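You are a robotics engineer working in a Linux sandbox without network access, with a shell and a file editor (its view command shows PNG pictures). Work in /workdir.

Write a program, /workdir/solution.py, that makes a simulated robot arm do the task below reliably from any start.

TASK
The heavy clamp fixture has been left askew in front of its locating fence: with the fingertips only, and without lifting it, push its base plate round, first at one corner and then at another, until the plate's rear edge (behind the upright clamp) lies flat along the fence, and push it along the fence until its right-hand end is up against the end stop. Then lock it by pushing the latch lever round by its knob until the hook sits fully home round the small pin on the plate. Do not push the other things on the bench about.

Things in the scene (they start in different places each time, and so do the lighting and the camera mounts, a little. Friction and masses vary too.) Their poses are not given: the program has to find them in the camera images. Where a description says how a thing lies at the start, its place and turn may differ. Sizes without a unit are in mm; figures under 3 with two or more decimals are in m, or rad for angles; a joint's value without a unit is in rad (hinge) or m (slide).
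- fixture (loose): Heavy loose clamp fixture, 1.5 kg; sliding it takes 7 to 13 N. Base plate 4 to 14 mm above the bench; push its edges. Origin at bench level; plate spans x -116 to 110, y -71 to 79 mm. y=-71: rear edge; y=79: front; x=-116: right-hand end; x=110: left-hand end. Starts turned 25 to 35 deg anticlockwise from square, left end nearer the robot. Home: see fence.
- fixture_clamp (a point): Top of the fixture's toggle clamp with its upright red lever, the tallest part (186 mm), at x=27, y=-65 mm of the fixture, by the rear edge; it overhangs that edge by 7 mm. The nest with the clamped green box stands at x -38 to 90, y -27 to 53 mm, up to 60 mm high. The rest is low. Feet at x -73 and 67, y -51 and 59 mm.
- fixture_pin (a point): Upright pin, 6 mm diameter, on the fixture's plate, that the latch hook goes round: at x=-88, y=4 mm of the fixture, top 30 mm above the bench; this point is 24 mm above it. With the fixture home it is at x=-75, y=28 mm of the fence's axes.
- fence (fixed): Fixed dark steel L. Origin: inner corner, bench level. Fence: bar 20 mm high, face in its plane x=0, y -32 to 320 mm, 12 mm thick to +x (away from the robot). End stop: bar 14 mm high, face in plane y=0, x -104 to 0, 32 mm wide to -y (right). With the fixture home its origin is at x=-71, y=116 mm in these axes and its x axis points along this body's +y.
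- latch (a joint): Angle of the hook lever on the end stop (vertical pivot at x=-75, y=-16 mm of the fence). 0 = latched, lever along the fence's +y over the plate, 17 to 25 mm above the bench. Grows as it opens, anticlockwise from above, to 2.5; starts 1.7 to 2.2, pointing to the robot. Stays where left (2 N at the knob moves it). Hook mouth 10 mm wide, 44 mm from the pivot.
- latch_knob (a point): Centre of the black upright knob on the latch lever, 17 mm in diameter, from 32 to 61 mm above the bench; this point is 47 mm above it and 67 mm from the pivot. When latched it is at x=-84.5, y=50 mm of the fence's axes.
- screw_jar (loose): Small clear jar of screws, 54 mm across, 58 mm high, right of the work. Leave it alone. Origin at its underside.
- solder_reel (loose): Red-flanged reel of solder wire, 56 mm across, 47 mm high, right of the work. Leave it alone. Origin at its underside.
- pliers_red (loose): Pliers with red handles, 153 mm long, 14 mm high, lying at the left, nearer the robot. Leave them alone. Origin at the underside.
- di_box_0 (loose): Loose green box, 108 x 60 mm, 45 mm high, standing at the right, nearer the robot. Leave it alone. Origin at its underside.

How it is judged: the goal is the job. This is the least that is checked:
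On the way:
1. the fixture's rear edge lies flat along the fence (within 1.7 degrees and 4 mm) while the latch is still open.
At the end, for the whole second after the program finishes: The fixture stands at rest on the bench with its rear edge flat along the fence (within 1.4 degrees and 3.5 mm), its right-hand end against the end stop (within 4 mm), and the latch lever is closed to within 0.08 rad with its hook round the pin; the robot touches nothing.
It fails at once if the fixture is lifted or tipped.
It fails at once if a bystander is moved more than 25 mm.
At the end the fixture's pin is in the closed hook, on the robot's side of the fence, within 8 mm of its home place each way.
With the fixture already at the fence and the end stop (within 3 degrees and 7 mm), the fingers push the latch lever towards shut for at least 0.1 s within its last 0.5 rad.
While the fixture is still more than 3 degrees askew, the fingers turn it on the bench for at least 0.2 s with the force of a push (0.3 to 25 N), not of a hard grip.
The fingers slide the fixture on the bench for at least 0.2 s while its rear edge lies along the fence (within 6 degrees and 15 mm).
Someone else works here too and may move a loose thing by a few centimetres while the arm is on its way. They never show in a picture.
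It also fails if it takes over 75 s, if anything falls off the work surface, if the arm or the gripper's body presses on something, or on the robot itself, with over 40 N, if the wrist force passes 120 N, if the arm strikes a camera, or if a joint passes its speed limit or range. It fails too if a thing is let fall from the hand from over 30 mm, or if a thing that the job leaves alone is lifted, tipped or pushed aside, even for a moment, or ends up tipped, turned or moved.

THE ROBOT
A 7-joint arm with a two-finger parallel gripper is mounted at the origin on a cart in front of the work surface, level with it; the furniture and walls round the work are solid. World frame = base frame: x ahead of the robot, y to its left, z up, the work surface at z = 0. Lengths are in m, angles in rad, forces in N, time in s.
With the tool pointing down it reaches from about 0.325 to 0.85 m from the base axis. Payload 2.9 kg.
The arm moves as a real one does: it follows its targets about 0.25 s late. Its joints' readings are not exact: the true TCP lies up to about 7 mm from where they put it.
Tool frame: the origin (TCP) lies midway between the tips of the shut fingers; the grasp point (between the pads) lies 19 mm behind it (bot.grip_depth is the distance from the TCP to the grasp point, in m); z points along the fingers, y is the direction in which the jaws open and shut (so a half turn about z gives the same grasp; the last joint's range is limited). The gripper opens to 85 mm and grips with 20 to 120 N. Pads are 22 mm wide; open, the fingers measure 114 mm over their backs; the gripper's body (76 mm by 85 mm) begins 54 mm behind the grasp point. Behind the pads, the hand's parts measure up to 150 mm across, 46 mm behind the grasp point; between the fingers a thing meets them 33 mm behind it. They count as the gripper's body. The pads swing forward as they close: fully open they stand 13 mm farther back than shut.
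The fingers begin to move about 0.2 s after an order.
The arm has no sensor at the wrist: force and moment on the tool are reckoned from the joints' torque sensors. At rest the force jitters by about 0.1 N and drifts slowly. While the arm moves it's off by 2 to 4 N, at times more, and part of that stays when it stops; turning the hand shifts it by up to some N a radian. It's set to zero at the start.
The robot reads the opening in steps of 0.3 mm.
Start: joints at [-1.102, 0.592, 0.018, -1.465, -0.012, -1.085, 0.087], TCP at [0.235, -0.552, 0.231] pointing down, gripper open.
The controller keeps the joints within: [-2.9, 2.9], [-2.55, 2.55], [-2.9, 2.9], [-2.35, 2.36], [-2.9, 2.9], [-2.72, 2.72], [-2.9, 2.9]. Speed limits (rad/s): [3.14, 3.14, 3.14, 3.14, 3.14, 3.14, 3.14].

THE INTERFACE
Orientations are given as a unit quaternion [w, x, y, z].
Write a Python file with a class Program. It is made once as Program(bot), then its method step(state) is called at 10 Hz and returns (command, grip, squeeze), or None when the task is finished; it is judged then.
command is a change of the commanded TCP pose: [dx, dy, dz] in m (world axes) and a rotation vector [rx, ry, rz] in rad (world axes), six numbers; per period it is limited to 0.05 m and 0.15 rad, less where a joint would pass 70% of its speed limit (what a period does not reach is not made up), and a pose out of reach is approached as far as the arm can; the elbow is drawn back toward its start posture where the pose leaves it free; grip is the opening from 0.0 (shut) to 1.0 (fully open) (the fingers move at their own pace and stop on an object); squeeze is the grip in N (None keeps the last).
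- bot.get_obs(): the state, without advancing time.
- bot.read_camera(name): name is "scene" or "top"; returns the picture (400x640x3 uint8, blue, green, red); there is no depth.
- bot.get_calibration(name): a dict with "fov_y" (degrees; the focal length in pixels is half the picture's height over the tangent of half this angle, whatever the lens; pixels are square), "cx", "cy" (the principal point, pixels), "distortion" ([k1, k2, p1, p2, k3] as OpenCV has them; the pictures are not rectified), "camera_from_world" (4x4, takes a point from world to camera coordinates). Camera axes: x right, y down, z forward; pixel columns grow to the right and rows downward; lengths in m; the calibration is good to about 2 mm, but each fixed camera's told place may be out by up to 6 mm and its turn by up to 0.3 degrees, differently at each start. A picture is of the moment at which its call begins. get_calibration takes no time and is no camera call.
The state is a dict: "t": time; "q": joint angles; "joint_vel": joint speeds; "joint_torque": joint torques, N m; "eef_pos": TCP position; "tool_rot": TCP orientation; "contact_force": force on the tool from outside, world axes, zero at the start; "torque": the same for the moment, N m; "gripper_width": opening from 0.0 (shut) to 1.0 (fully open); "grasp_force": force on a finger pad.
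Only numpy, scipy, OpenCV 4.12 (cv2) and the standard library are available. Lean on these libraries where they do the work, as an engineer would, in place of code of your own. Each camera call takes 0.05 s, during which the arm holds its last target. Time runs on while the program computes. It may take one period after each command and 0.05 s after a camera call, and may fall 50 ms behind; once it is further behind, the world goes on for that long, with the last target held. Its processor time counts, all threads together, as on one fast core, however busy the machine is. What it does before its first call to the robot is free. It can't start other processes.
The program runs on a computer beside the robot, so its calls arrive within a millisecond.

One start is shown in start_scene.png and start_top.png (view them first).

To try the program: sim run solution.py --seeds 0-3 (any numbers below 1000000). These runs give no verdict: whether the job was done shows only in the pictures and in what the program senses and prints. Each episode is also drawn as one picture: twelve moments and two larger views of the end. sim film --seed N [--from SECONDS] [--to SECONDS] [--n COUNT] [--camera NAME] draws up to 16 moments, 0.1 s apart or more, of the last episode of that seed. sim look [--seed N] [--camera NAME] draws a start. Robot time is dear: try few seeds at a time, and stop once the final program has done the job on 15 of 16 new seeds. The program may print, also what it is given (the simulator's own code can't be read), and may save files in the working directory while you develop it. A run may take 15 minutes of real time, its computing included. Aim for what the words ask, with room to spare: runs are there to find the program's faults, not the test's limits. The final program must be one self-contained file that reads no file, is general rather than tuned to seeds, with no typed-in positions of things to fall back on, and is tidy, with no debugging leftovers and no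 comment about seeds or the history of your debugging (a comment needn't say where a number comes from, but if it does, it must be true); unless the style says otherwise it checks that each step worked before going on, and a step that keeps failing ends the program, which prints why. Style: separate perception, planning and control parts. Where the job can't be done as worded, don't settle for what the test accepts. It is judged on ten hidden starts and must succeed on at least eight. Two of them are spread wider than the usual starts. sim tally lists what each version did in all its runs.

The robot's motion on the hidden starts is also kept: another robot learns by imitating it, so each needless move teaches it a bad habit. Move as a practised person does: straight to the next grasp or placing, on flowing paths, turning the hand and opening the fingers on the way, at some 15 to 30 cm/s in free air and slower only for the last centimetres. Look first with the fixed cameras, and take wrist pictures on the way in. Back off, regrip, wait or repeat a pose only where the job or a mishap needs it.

View /workdir/start_scene.png

View /workdir/start_top.png

```bash
cd /workdir; ls -la; sim --help; sim run --help; sim look --help; sim film --help; nproc; python3 -c "import cv2,scipy;print(cv2.__version__,scipy.__version__)"
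```

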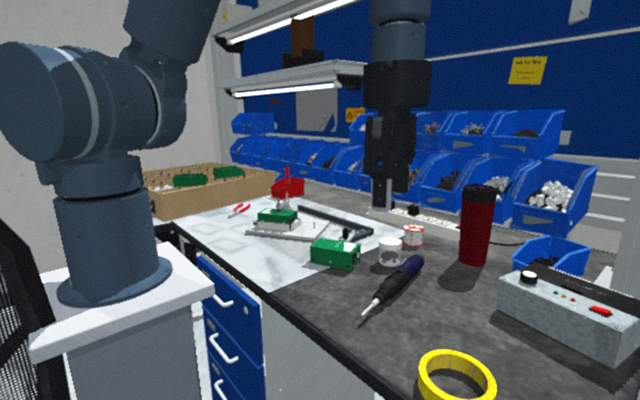

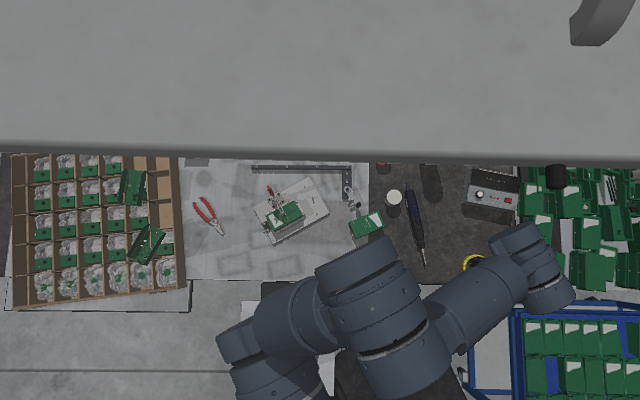

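```text
total 772
drwxr-xr-x  3 agent agent   4096 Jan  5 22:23 .
drwxr-xr-x 23 root  root    4096 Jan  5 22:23 ..
drwxr-xr-x  2 agent agent   4096 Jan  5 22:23 pics
-rw-r--r--  1 agent agent 464008 Jan  1  1970 start_scene.png
-rw-r--r--  1 agent agent 310780 Jan  1  1970 start_top.png
usage: sim [-h] {run,look,film,tally} ...

positional arguments:
  {run,look,film,tally}

options:
  -h, --help            show this help message and exit
usage: sim run [-h] [--seeds SEEDS] [--film] program

positional arguments:
  program

options:
  -h, --help     show this help message and exit
  --seeds SEEDS
  --film
usage: sim look [-h] [--seed SEED] [--camera CAMERA]

options:
  -h, --help       show this help message and exit
  --seed SEED
  --camera CAMERA
usage: sim film [-h] [--seed SEED] [--from START] [--to STOP] [--n N]
                [--camera CAMERA]

options:
  -h, --help       show this help message and exit
  --seed SEED
  --from START
  --to STOP
  --n N
  --camera CAMERA
4
4.12.0 1.16.1
```

```bash
cd /workdir; mkdir -p data dev; cat > dev/grab.py <<'E'
import numpy as np, pickle, os, time
class Program:
    def __init__(s, bot):
        s.bot=bot
    def step(s, st):
        b=s.bot
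        d={'state':st}
        for c in ('scene','top'):
            d[c]=[b.read_camera(c) for i in range(4)]
            d[c+'_cal']=b.get_calibration(c)
        n=len(os.listdir('/workdir/data'))
        key='%08.0f'%(abs(d['top_cal']['camera_from_world'][0][3])*1e8)
        pickle.dump(d,open('/workdir/data/g%s.pkl'%key,'wb'))
        print(key,st,d['scene_cal'],d['top_cal'],[a for a in dir(b) if a[0]!='_'])
        return None
E
sim run dev/grab.py --seeds 0-1; sim look --seed 2; ls data pics; sim tally
```

```text
seed 0: ran (1.7 s)
  peaks (forces smoothed over 0.04 s; joint_speed as a share of its limit): {'wrist_N': 0.17, 'joint_speed': 0.0}
  printed:
    08108122 {'t': 0.0, 'q': array([-1.10239686,  0.59201358,  0.01992741, -1.4713198 , -0.01052085,
           -1.08490903,  0.08720493]), 'joint_vel': array([-6.00384884e-03, -1.48124870e-03, -4.60974826e-03, -2.19205520e-04,
           -9.48648362e-04,  1.92468442e-03,  4.43295994e-05]), 'joint_torque': array([-4.47682612e-03, -1.26378451e+02, -6.94294322e+00,  2.27206943e+01,
           -1.76007760e+00,  8.59427334e-03,  4.81504187e-03]), 'eef_pos': array([ 0.23426971, -0.54875034,  0.22887829]), 'tool_rot': array([-0.00236781,  0.8342322 , -0.55140288, -0.00242768]), 'contact_force': array([0., 0., 0.]), 'torque': array([-0.00253891, -0.00164226, -0.00381893]), 'grasp_force': 0.0, 'gripper_width': 1.0002927400468384} {'fov_y': 63.06291069016491, 'cx': 318.70752107463915, 'cy': 195.23286251110778, 'distortion': array([0.02041935, 0.        , 0.        , 0.        , 0.        ]), 'camera_from_world': array([[ 0.76814652, -0.63950006, -0.03147379, -0.42584662],
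           [-0.17112807, -0.15768827, -0.97254799,  0.19001322],
           [ 0.61698145,  0.7524454 , -0.23056411,  0.73219567],
           [ 0.        ,  0.        ,  0.        ,  1.        ]])} {'fov_y': 51.175800216587994, 'cx': 321.3760977735041, 'cy': 197.29376345184042, 'distortion': array([0.03057713, 0.        , 0.        , 0.        , 0.        ]), 'camera_from_world': array([[ 0.00265737, -0.99965234,  0.02623256, -0.08108122],
           [-0.99000297, -0.00632929, -0.14090445,  0.50714552],
           [ 0.1410215 , -0.02559588, -0.9896756 ,  1.37123445],
           [ 0.        ,  0.        ,  0.        ,  1.        ]])} ['PlanningError', 'get_calibration', 'get_obs', 'grip_depth', 'read_camera']
seed 1: ran (1.7 s)
  peaks (forces smoothed over 0.04 s; joint_speed as a share of its limit): {'wrist_N': 0.17, 'joint_speed': 0.0}
  printed:
    08815397 {'t': 0.0, 'q': array([-1.10239385,  0.59201634,  0.01992322, -1.47132279, -0.01052   ,
           -1.08490108,  0.08719899]), 'joint_vel': array([-0.0058451 , -0.0010781 , -0.00253862,  0.00071992, -0.00081238,
            0.00110068,  0.00035534]), 'joint_torque': array([-3.78751414e-03, -1.26373322e+02, -6.94047745e+00,  2.27267999e+01,
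           -1.75550863e+00,  1.05642208e-02,  4.73473340e-03]), 'eef_pos': array([ 0.23426961, -0.5487508 ,  0.22887598]), 'tool_rot': array([-0.00236664,  0.8342336 , -0.55140076, -0.00242709]), 'contact_force': array([0., 0., 0.]), 'torque': array([ 0.00376855, -0.00862228,  0.00255099]), 'grasp_force': 0.0, 'gripper_width': 1.0002927400468384} {'fov_y': 63.06291069016491, 'cx': 318.70752107463915, 'cy': 195.23286251110778, 'distortion': array([0.02041935, 0.        , 0.        , 0.        , 0.        ]), 'camera_from_world': array([[ 0.76618528, -0.6426118 , -0.00319274, -0.43868462],
           [-0.15422119, -0.17905008, -0.97167736,  0.1827074 ],
           [ 0.62383968,  0.74497728, -0.2362899 ,  0.70569719],
           [ 0.        ,  0.        ,  0.        ,  1.        ]])} {'fov_y': 51.175800216587994, 'cx': 321.3760977735041, 'cy': 197.29376345184042, 'distortion': array([0.03057713, 0.        , 0.        , 0.        , 0.        ]), 'camera_from_world': array([[-0.01916053, -0.99940977,  0.02851285, -0.08815397],
           [-0.99298395,  0.01569357, -0.11720316,  0.47451926],
           [ 0.11668652, -0.03055848, -0.99269856,  1.37811308],
           [ 0.        ,  0.        ,  0.        ,  1.        ]])} ['PlanningError', 'get_calibration', 'get_obs', 'grip_depth', 'read_camera']
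2 run
picture: /workdir/pics/look_1.png
data:
g08108122.pkl
g08815397.pkl

pics:
look_1.png
version 1, dev/grab.py: 2 runs, on seeds 0-1; peak wrist force 0 N, highest fall 0 mm, largest shift of a thing to be left alone 0 mm
The program as it stands hasn't run.
```

```bash
cd /workdir; cat > dev/v.py <<'E'
import pickle,glob,cv2,numpy as np
rows=[]
for f in sorted(glob.glob('data/g*.pkl')):
    d=pickle.load(open(f,'rb'))
    t=np.mean(d['top'],0);s=np.mean(d['scene'],0)
    print(np.std(np.array(d['top'],float),0).mean(),np.std(np.array(d['scene'],float),0).mean())
    a=cv2.resize(t[145:265,225:405],None,fx=5,fy=5,interpolation=cv2.INTER_CUBIC)
    b=cv2.resize(s[160:280,230:410],None,fx=5,fy=5,interpolation=cv2.INTER_CUBIC)
    rows.append(np.hstack([a*1.3,b]))
cv2.imwrite('pics/v.png',np.vstack(rows).clip(0,255))
E
python3 dev/v.py
```

View /workdir/pics/v.png

View /workdir/pics/look_1.png

```text
0.48208098555139295 2.1703168917776456
0.49486106832475935 2.2488861545176997
[ WARN:0@0.375] global loadsave.cpp:1063 imwrite_ Unsupported depth image for selected encoder is fallbacked to CV_8U.
```

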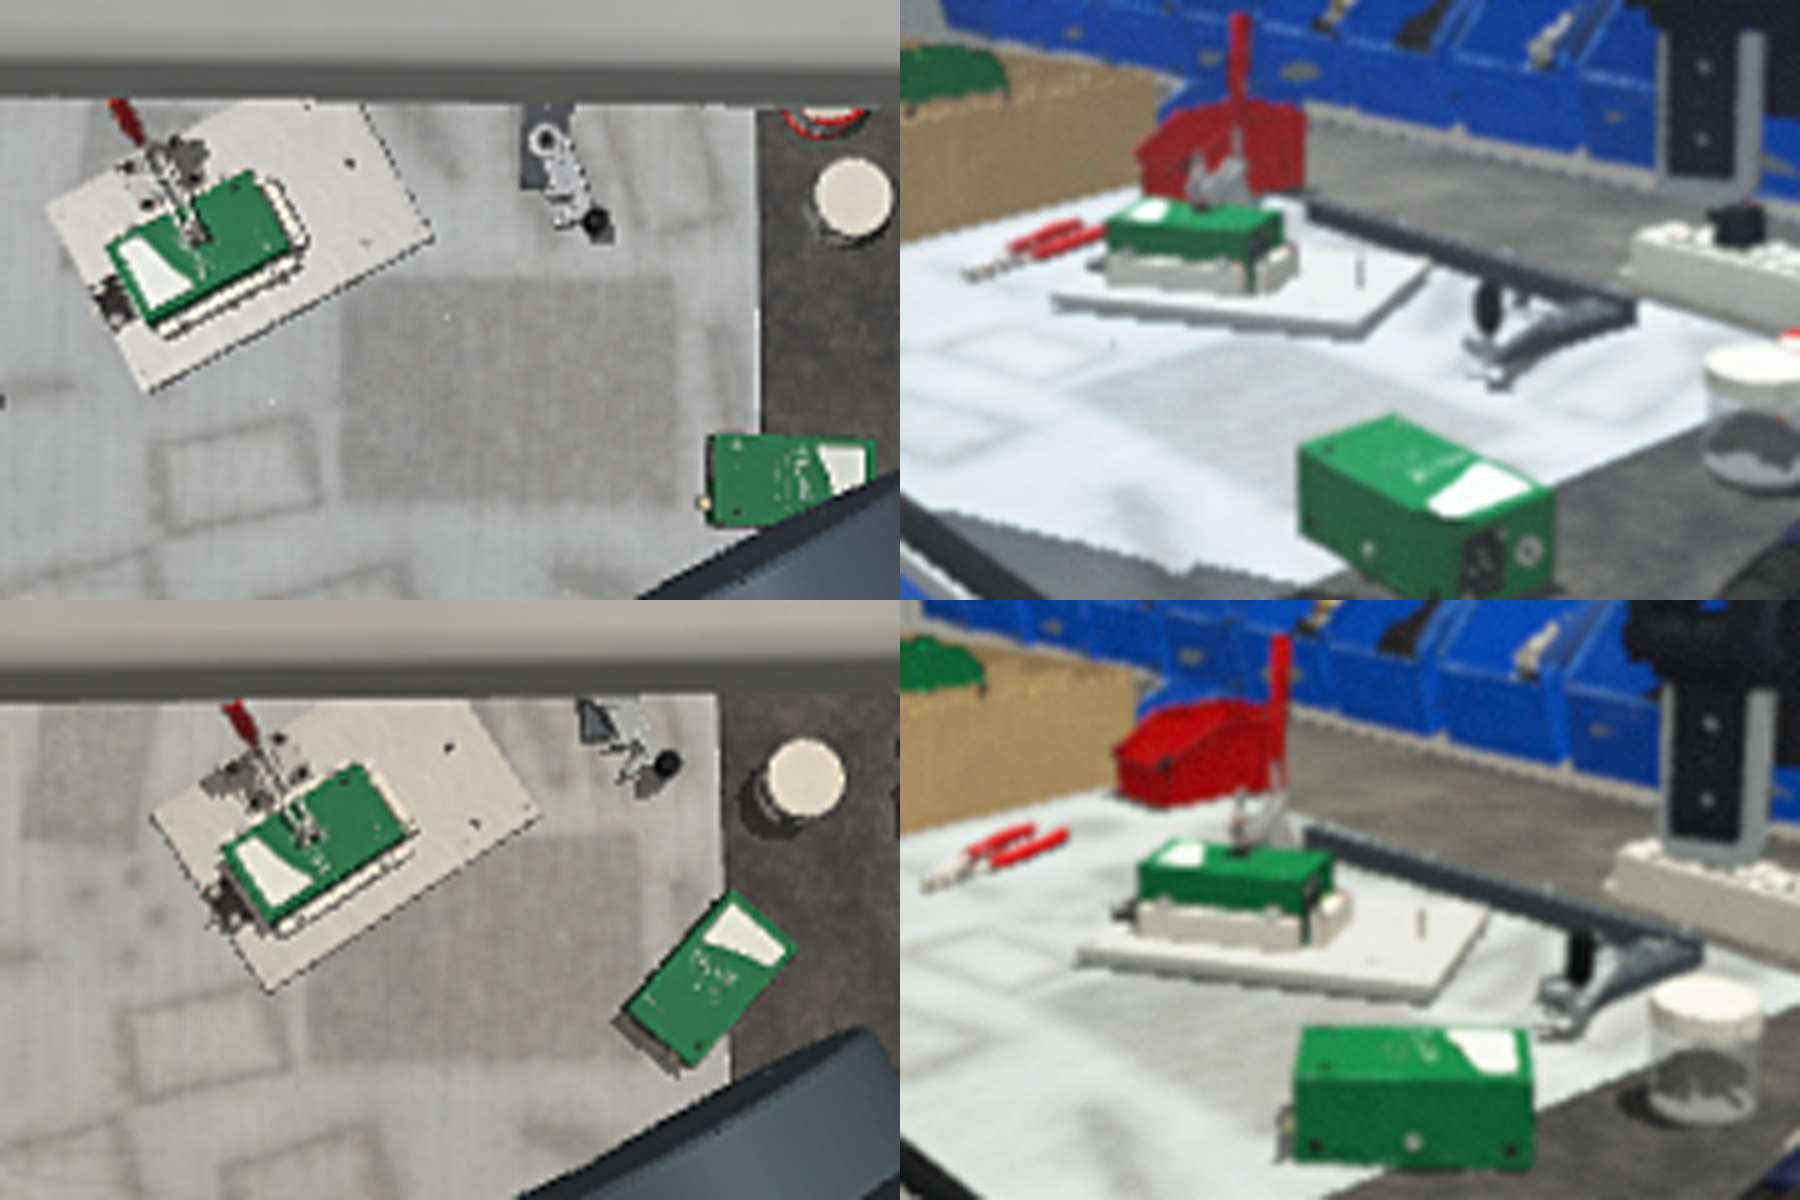

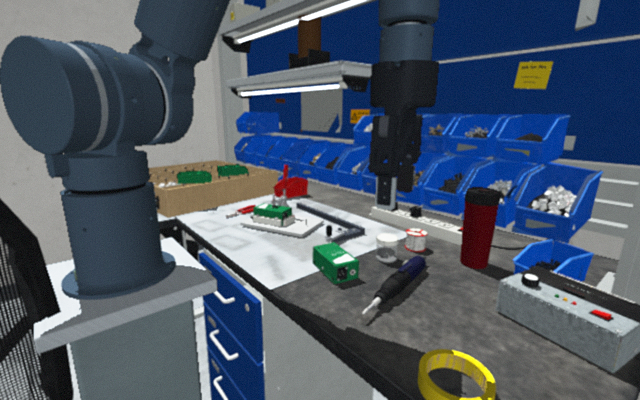

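```bash
cd /workdir; sed -i 's/^        print(key.*/        print(key)/' dev/grab.py; mv data/g08108122.pkl data/s0.pkl; mv data/g08815397.pkl data/s1.pkl; sim run dev/grab.py --seeds 2-13 > log.txt; python3 - <<'E'
import re,os
t=open('log.txt').read()
for s,k in re.findall(r'seed (\d+):.*?printed:\s+(\d+)',t,re.S): os.rename(f'data/g{k}.pkl',f'data/s{s}.pkl')
E
cat > dev/u.py <<'E'
import pickle,glob,cv2,numpy as np
def load(i): return pickle.load(open(f'/workdir/data/s{i}.pkl','rb'))
def proj(cal,P):
    T=cal['camera_from_world'];f=200/np.tan(np.radians(cal['fov_y'])/2)
    p=P@T[:3,:3].T+T[:3,3];x=p[...,:2]/p[...,2:]
    r=(x**2).sum(-1,keepdims=True)
    return x*(1+cal['distortion'][0]*r)*f+[cal['cx'],cal['cy']]
def ortho(im,cal,z,x0=.25,x1=.8,y0=-.35,y1=.35,res=.001):
    X,Y=np.meshgrid(np.arange(x1,x0,-res),np.arange(y1,y0,-res),indexing='ij')
    uv=proj(cal,np.stack([X,Y,0*X+z],-1)).astype('f')
    return cv2.remap(im.astype('f'),uv[...,0],uv[...,1],cv2.INTER_CUBIC)
E
cat > dev/v.py <<'E'
from u import *
A=[];B=[]
for i in range(2,14):
    d=load(i)
    t=np.mean(d['top'],0);s=np.mean(d['scene'],0)
    A.append(cv2.resize(t[135:275,205:415],None,fx=3,fy=3,interpolation=cv2.INTER_CUBIC))
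    B.append(cv2.resize(s[150:290,220:430],None,fx=3,fy=3,interpolation=cv2.INTER_CUBIC))
    print(i,[np.linalg.inv(d[c+'_cal']['camera_from_world'])[:3,3].round(3) for c in ('top','scene')])
for n,L in (('a',A),('b',B)):
  cv2.imwrite(f'pics/{n}.png',np.vstack([np.hstack(L[i:i+3]) for i in range(0,12,3)]).clip(0,255).astype('u1'))
E
python3 dev/v.py; sim look --camera foo
```

View /workdir/pics/a.png

View /workdir/pics/b.png

```text
2 [array([ 0.295, -0.061,  1.455]), array([-0.097, -0.794,  0.349])]
3 [array([ 0.31 , -0.061,  1.45 ]), array([-0.087, -0.782,  0.353])]
4 [array([ 0.311, -0.055,  1.423]), array([-0.081, -0.771,  0.365])]
5 [array([ 0.285, -0.055,  1.453]), array([-0.085, -0.766,  0.341])]
6 [array([ 0.293, -0.074,  1.454]), array([-0.074, -0.765,  0.366])]
7 [array([ 0.31 , -0.045,  1.423]), array([-0.106, -0.787,  0.337])]
8 [array([ 0.284, -0.049,  1.445]), array([-0.107, -0.774,  0.36 ])]
9 [array([ 0.283, -0.06 ,  1.45 ]), array([-0.096, -0.761,  0.341])]
10 [array([ 0.298, -0.059,  1.457]), array([-0.105, -0.772,  0.339])]
11 [array([ 0.286, -0.057,  1.424]), array([-0.105, -0.77 ,  0.361])]
12 [array([ 0.29 , -0.063,  1.456]), array([-0.076, -0.778,  0.356])]
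13 [array([ 0.309, -0.069,  1.433]), array([-0.088, -0.775,  0.342])]
refused: cameras: scene, top
```

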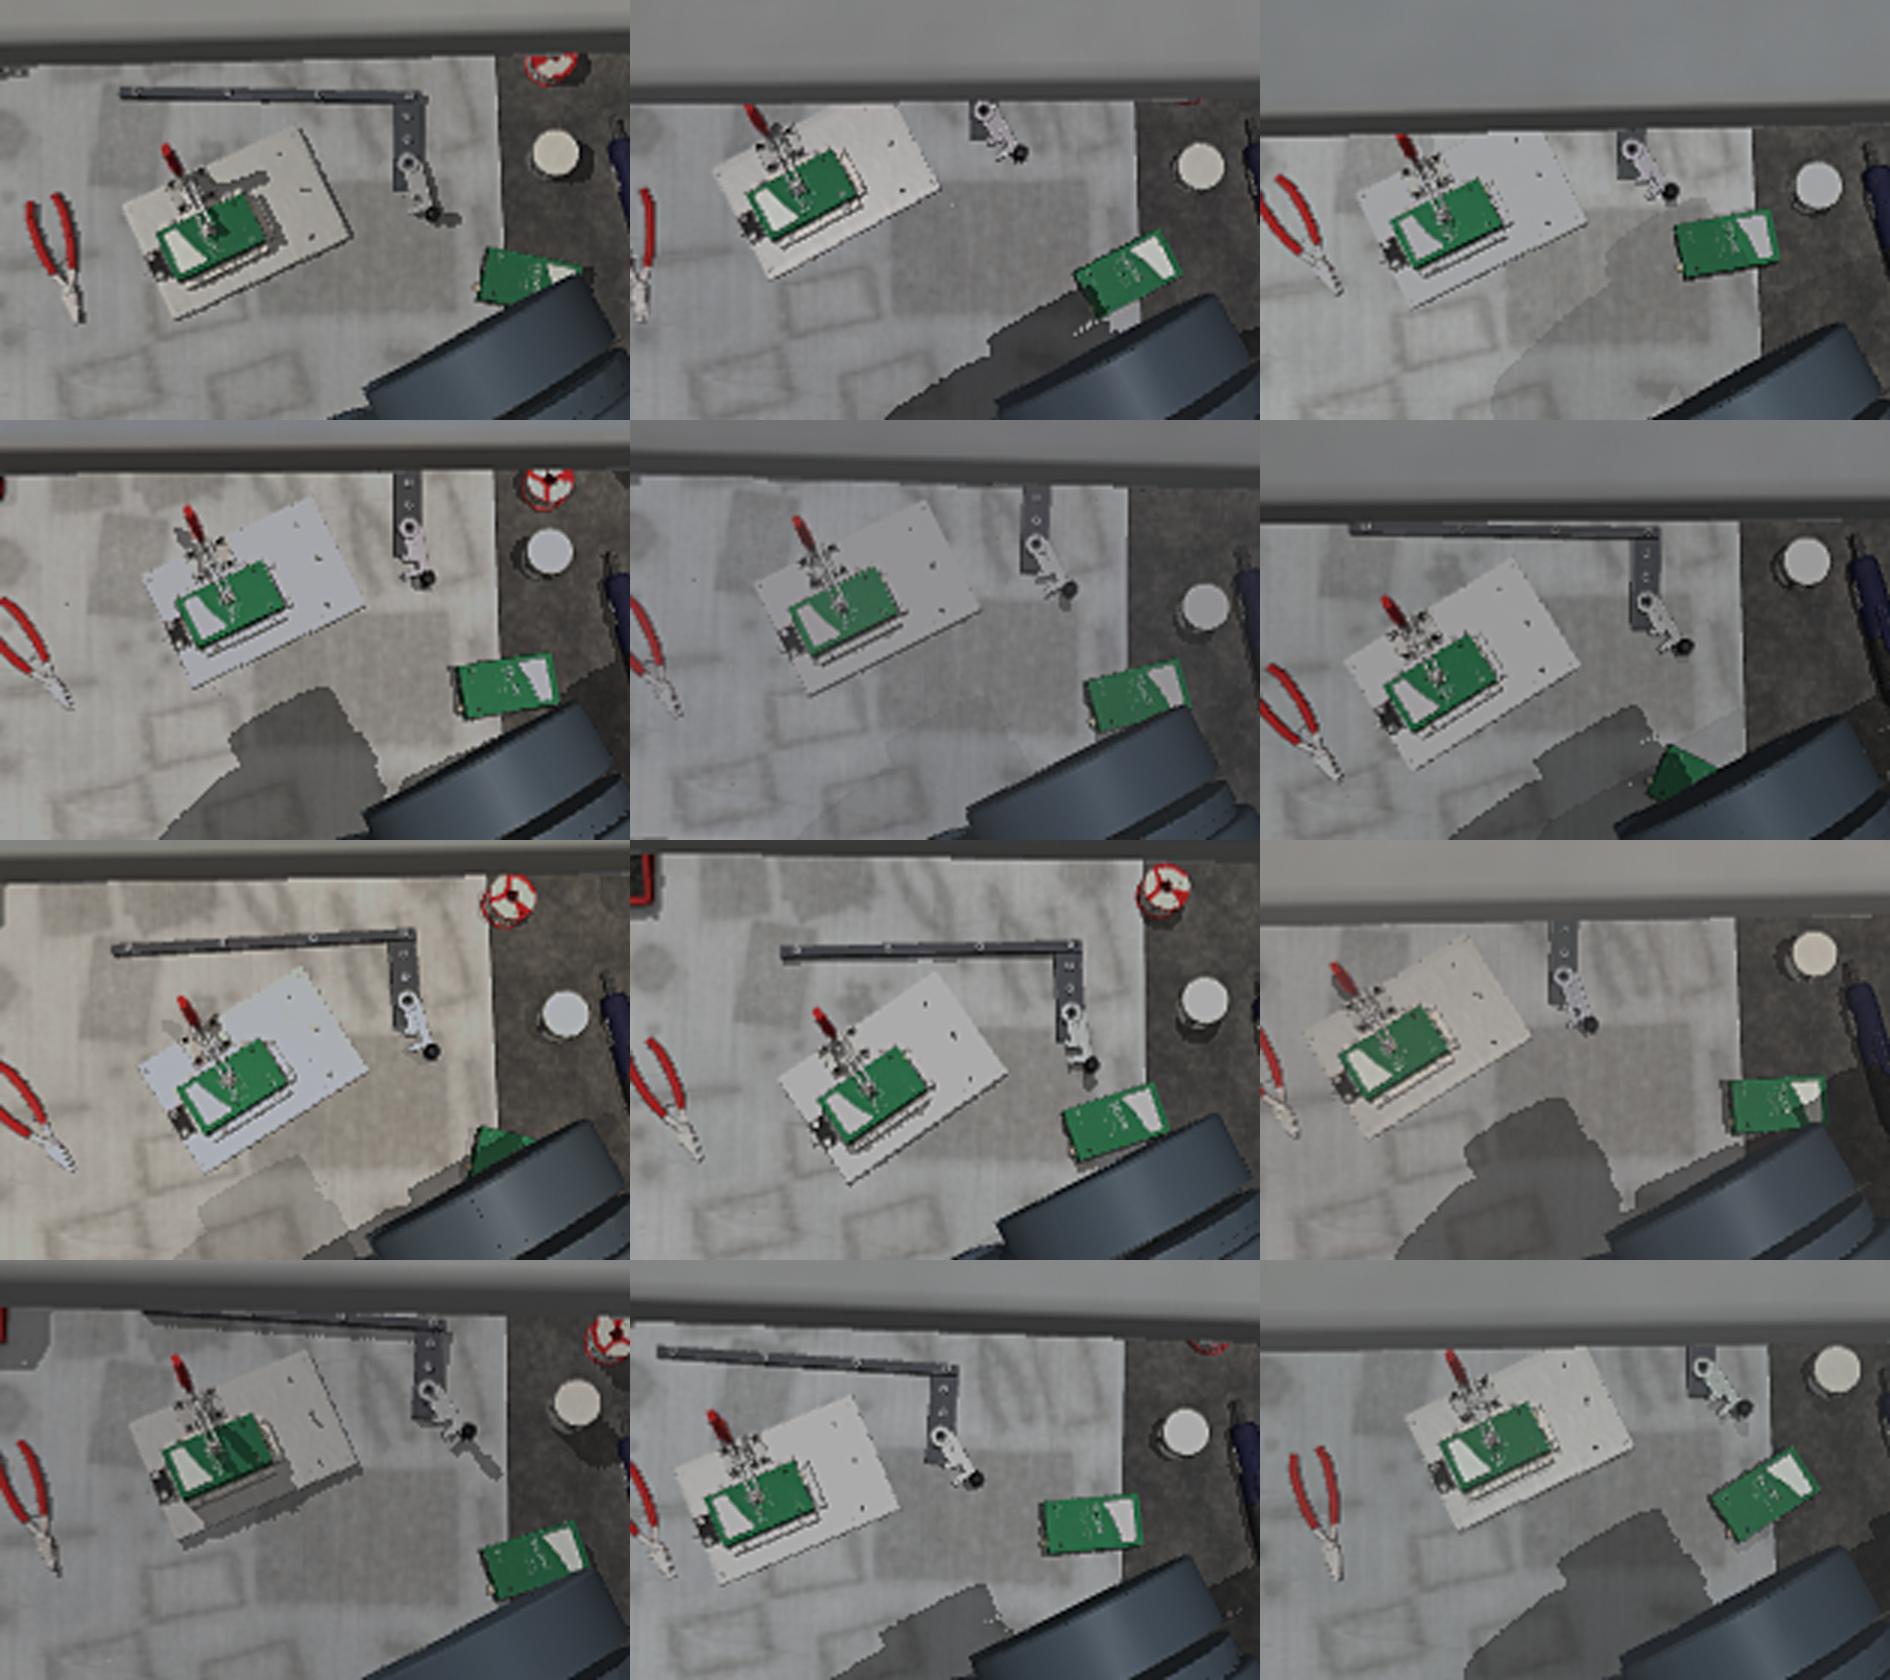

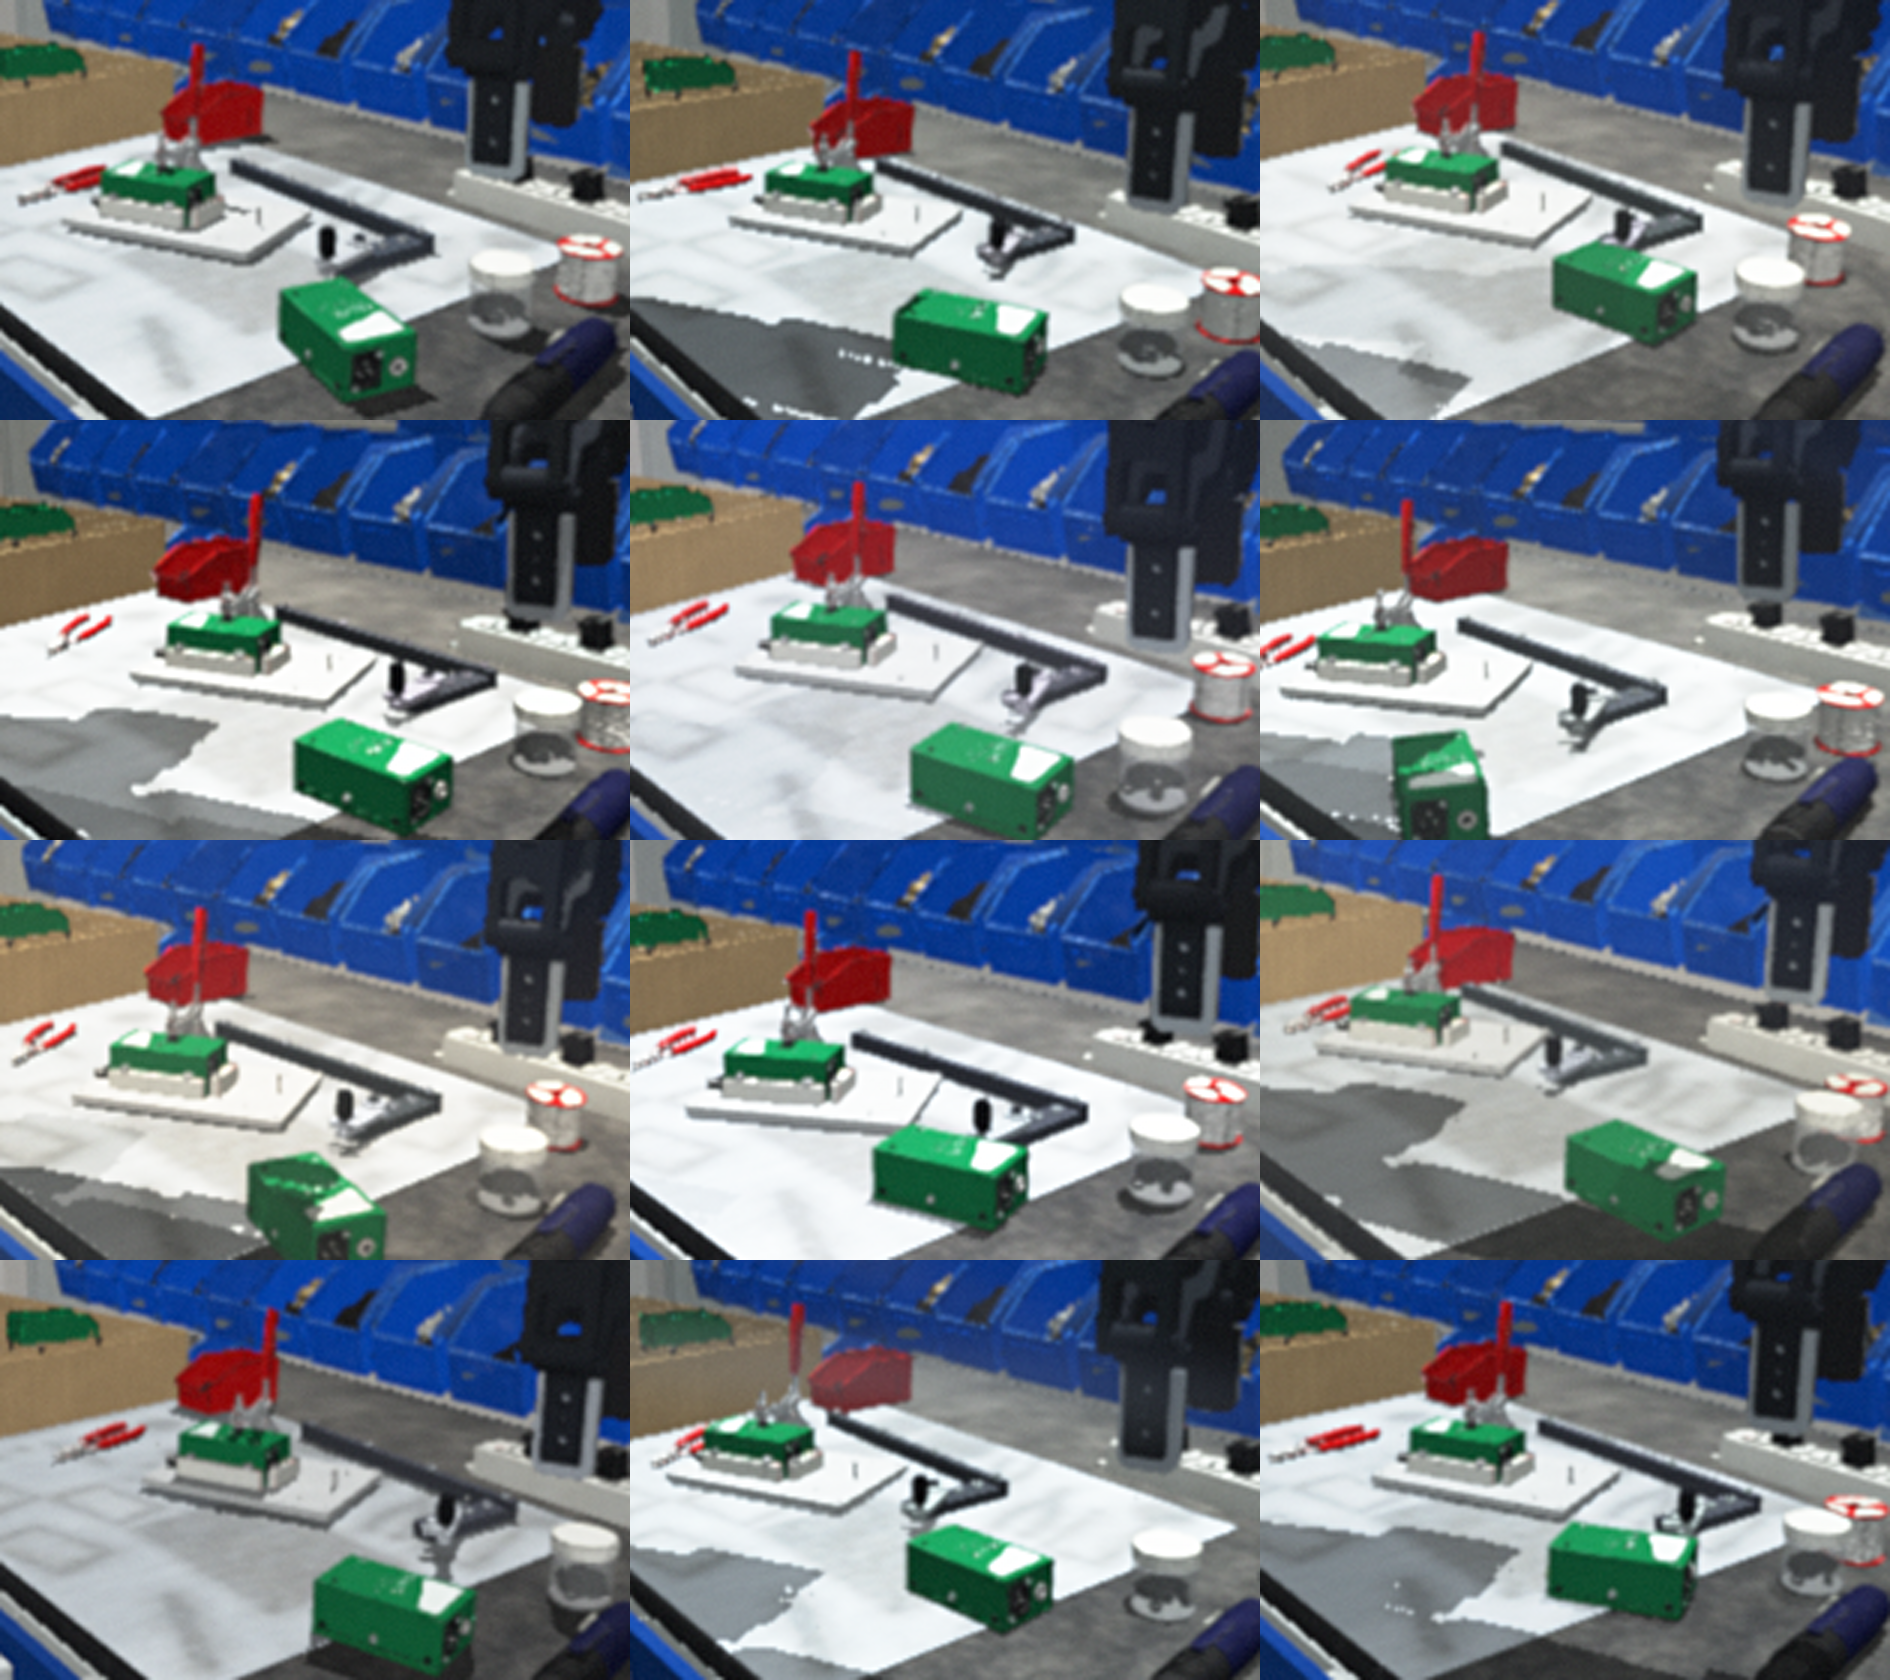

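```bash
cd /workdir; cat > dev/v2.py <<'E'
from u import *
acc=[];accp=[]
for i in range(14):
    d=load(i);t=np.mean(d['top'],0);cal=d['top_cal']
    o=ortho(t,cal,.06);g=o[...,1]-(o[...,0]+o[...,2])/2
    m=cv2.morphologyEx((g>20).astype('u1'),cv2.MORPH_CLOSE,np.ones((15,15)))
    m[:,:100]=0;m[:,400:]=0
    c=max(cv2.findContours(m,0,1)[0],key=cv2.contourArea)
    (u,v),(w,h),a=cv2.minAreaRect(c)
    if w<h:w,h,a=h,w,a-90
    th=np.radians(90-a);c=np.array([.8-u*0-v*.001,.35-u*.001])
    R=np.array([[np.cos(th),-np.sin(th)],[np.sin(th),np.cos(th)]]);p=c-R@[.026,.013]
    print(i,p.round(3),np.degrees(th).round(1),round(w),round(h))
    X,Y=np.meshgrid(np.arange(.15,-.15,-.0004),np.arange(-.12,.12,.0004))
    for z,L in((.06,acc),(.014,accp)):
        W=np.stack([X,Y],-1)@R.T+p
        uv=proj(cal,np.dstack([W,0*X+z])).astype('f');L.append(cv2.remap(t.astype('f'),uv[...,0],uv[...,1],cv2.INTER_CUBIC))
top=np.hstack([np.mean(acc,0),np.mean(accp,0)])*1.4
s=[cv2.resize(np.mean(load(i)['scene'],0)[160:255,230:395],None,fx=9,fy=9,interpolation=cv2.INTER_CUBIC) for i in (8,)]
cv2.imwrite('pics/a.png',np.vstack([top[:,:1485]]+s).clip(0,255).astype('u1'))
# shelf edges
d=load(2);cal=d['scene_cal'];T=np.linalg.inv(cal['camera_from_world']);f=200/np.tan(np.radians(cal['fov_y'])/2)
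for uv in[(228,85),(340,68),(222,36),(300,0)]:
    r=T[:3,:3]@[(uv[0]-cal['cx'])/f,(uv[1]-cal['cy'])/f,1]
    print(uv,[(T[:3,3]+r*(x-T[0,3])/r[0]).round(2) for x in(.5,.6,.7,.8)])
E
python3 dev/v2.py
```

View /workdir/pics/a.png

```text
0 [0.539 0.095] 119.1 109 61
1 [0.51  0.002] 122.2 108 60
2 [0.461 0.049] 114.1 109 61
3 [0.503 0.092] 118.0 109 61
4 [0.497 0.062] 114.7 108 60
5 [0.525 0.023] 114.9 109 60
6 [0.499 0.038] 118.4 108 60
7 [0.426 0.055] 121.6 109 60
8 [0.461 0.015] 120.8 110 61
9 [0.447 0.032] 125.5 109 60
10 [0.49  0.115] 121.3 109 61
11 [0.517 0.04 ] 114.3 108 60
12 [0.447 0.13 ] 115.1 109 61
13 [0.505 0.027] 114.3 109 61
(228, 85) [array([0.5 , 0.49, 0.46]), array([0.6 , 0.71, 0.48]), array([0.7 , 0.92, 0.49]), array([0.8 , 1.14, 0.51])]
(340, 68) [array([ 0.5 , -0.16,  0.46]), array([ 0.6 , -0.05,  0.48]), array([0.7 , 0.05, 0.5 ]), array([0.8 , 0.16, 0.52])]
(222, 36) [array([0.5 , 0.52, 0.64]), array([0.6 , 0.74, 0.69]), array([0.7 , 0.96, 0.74]), array([0.8 , 1.18, 0.79])]
(300, 0) [array([0.5 , 0.01, 0.65]), array([0.6 , 0.14, 0.7 ]), array([0.7 , 0.27, 0.75]), array([0.8 , 0.41, 0.8 ])]
```

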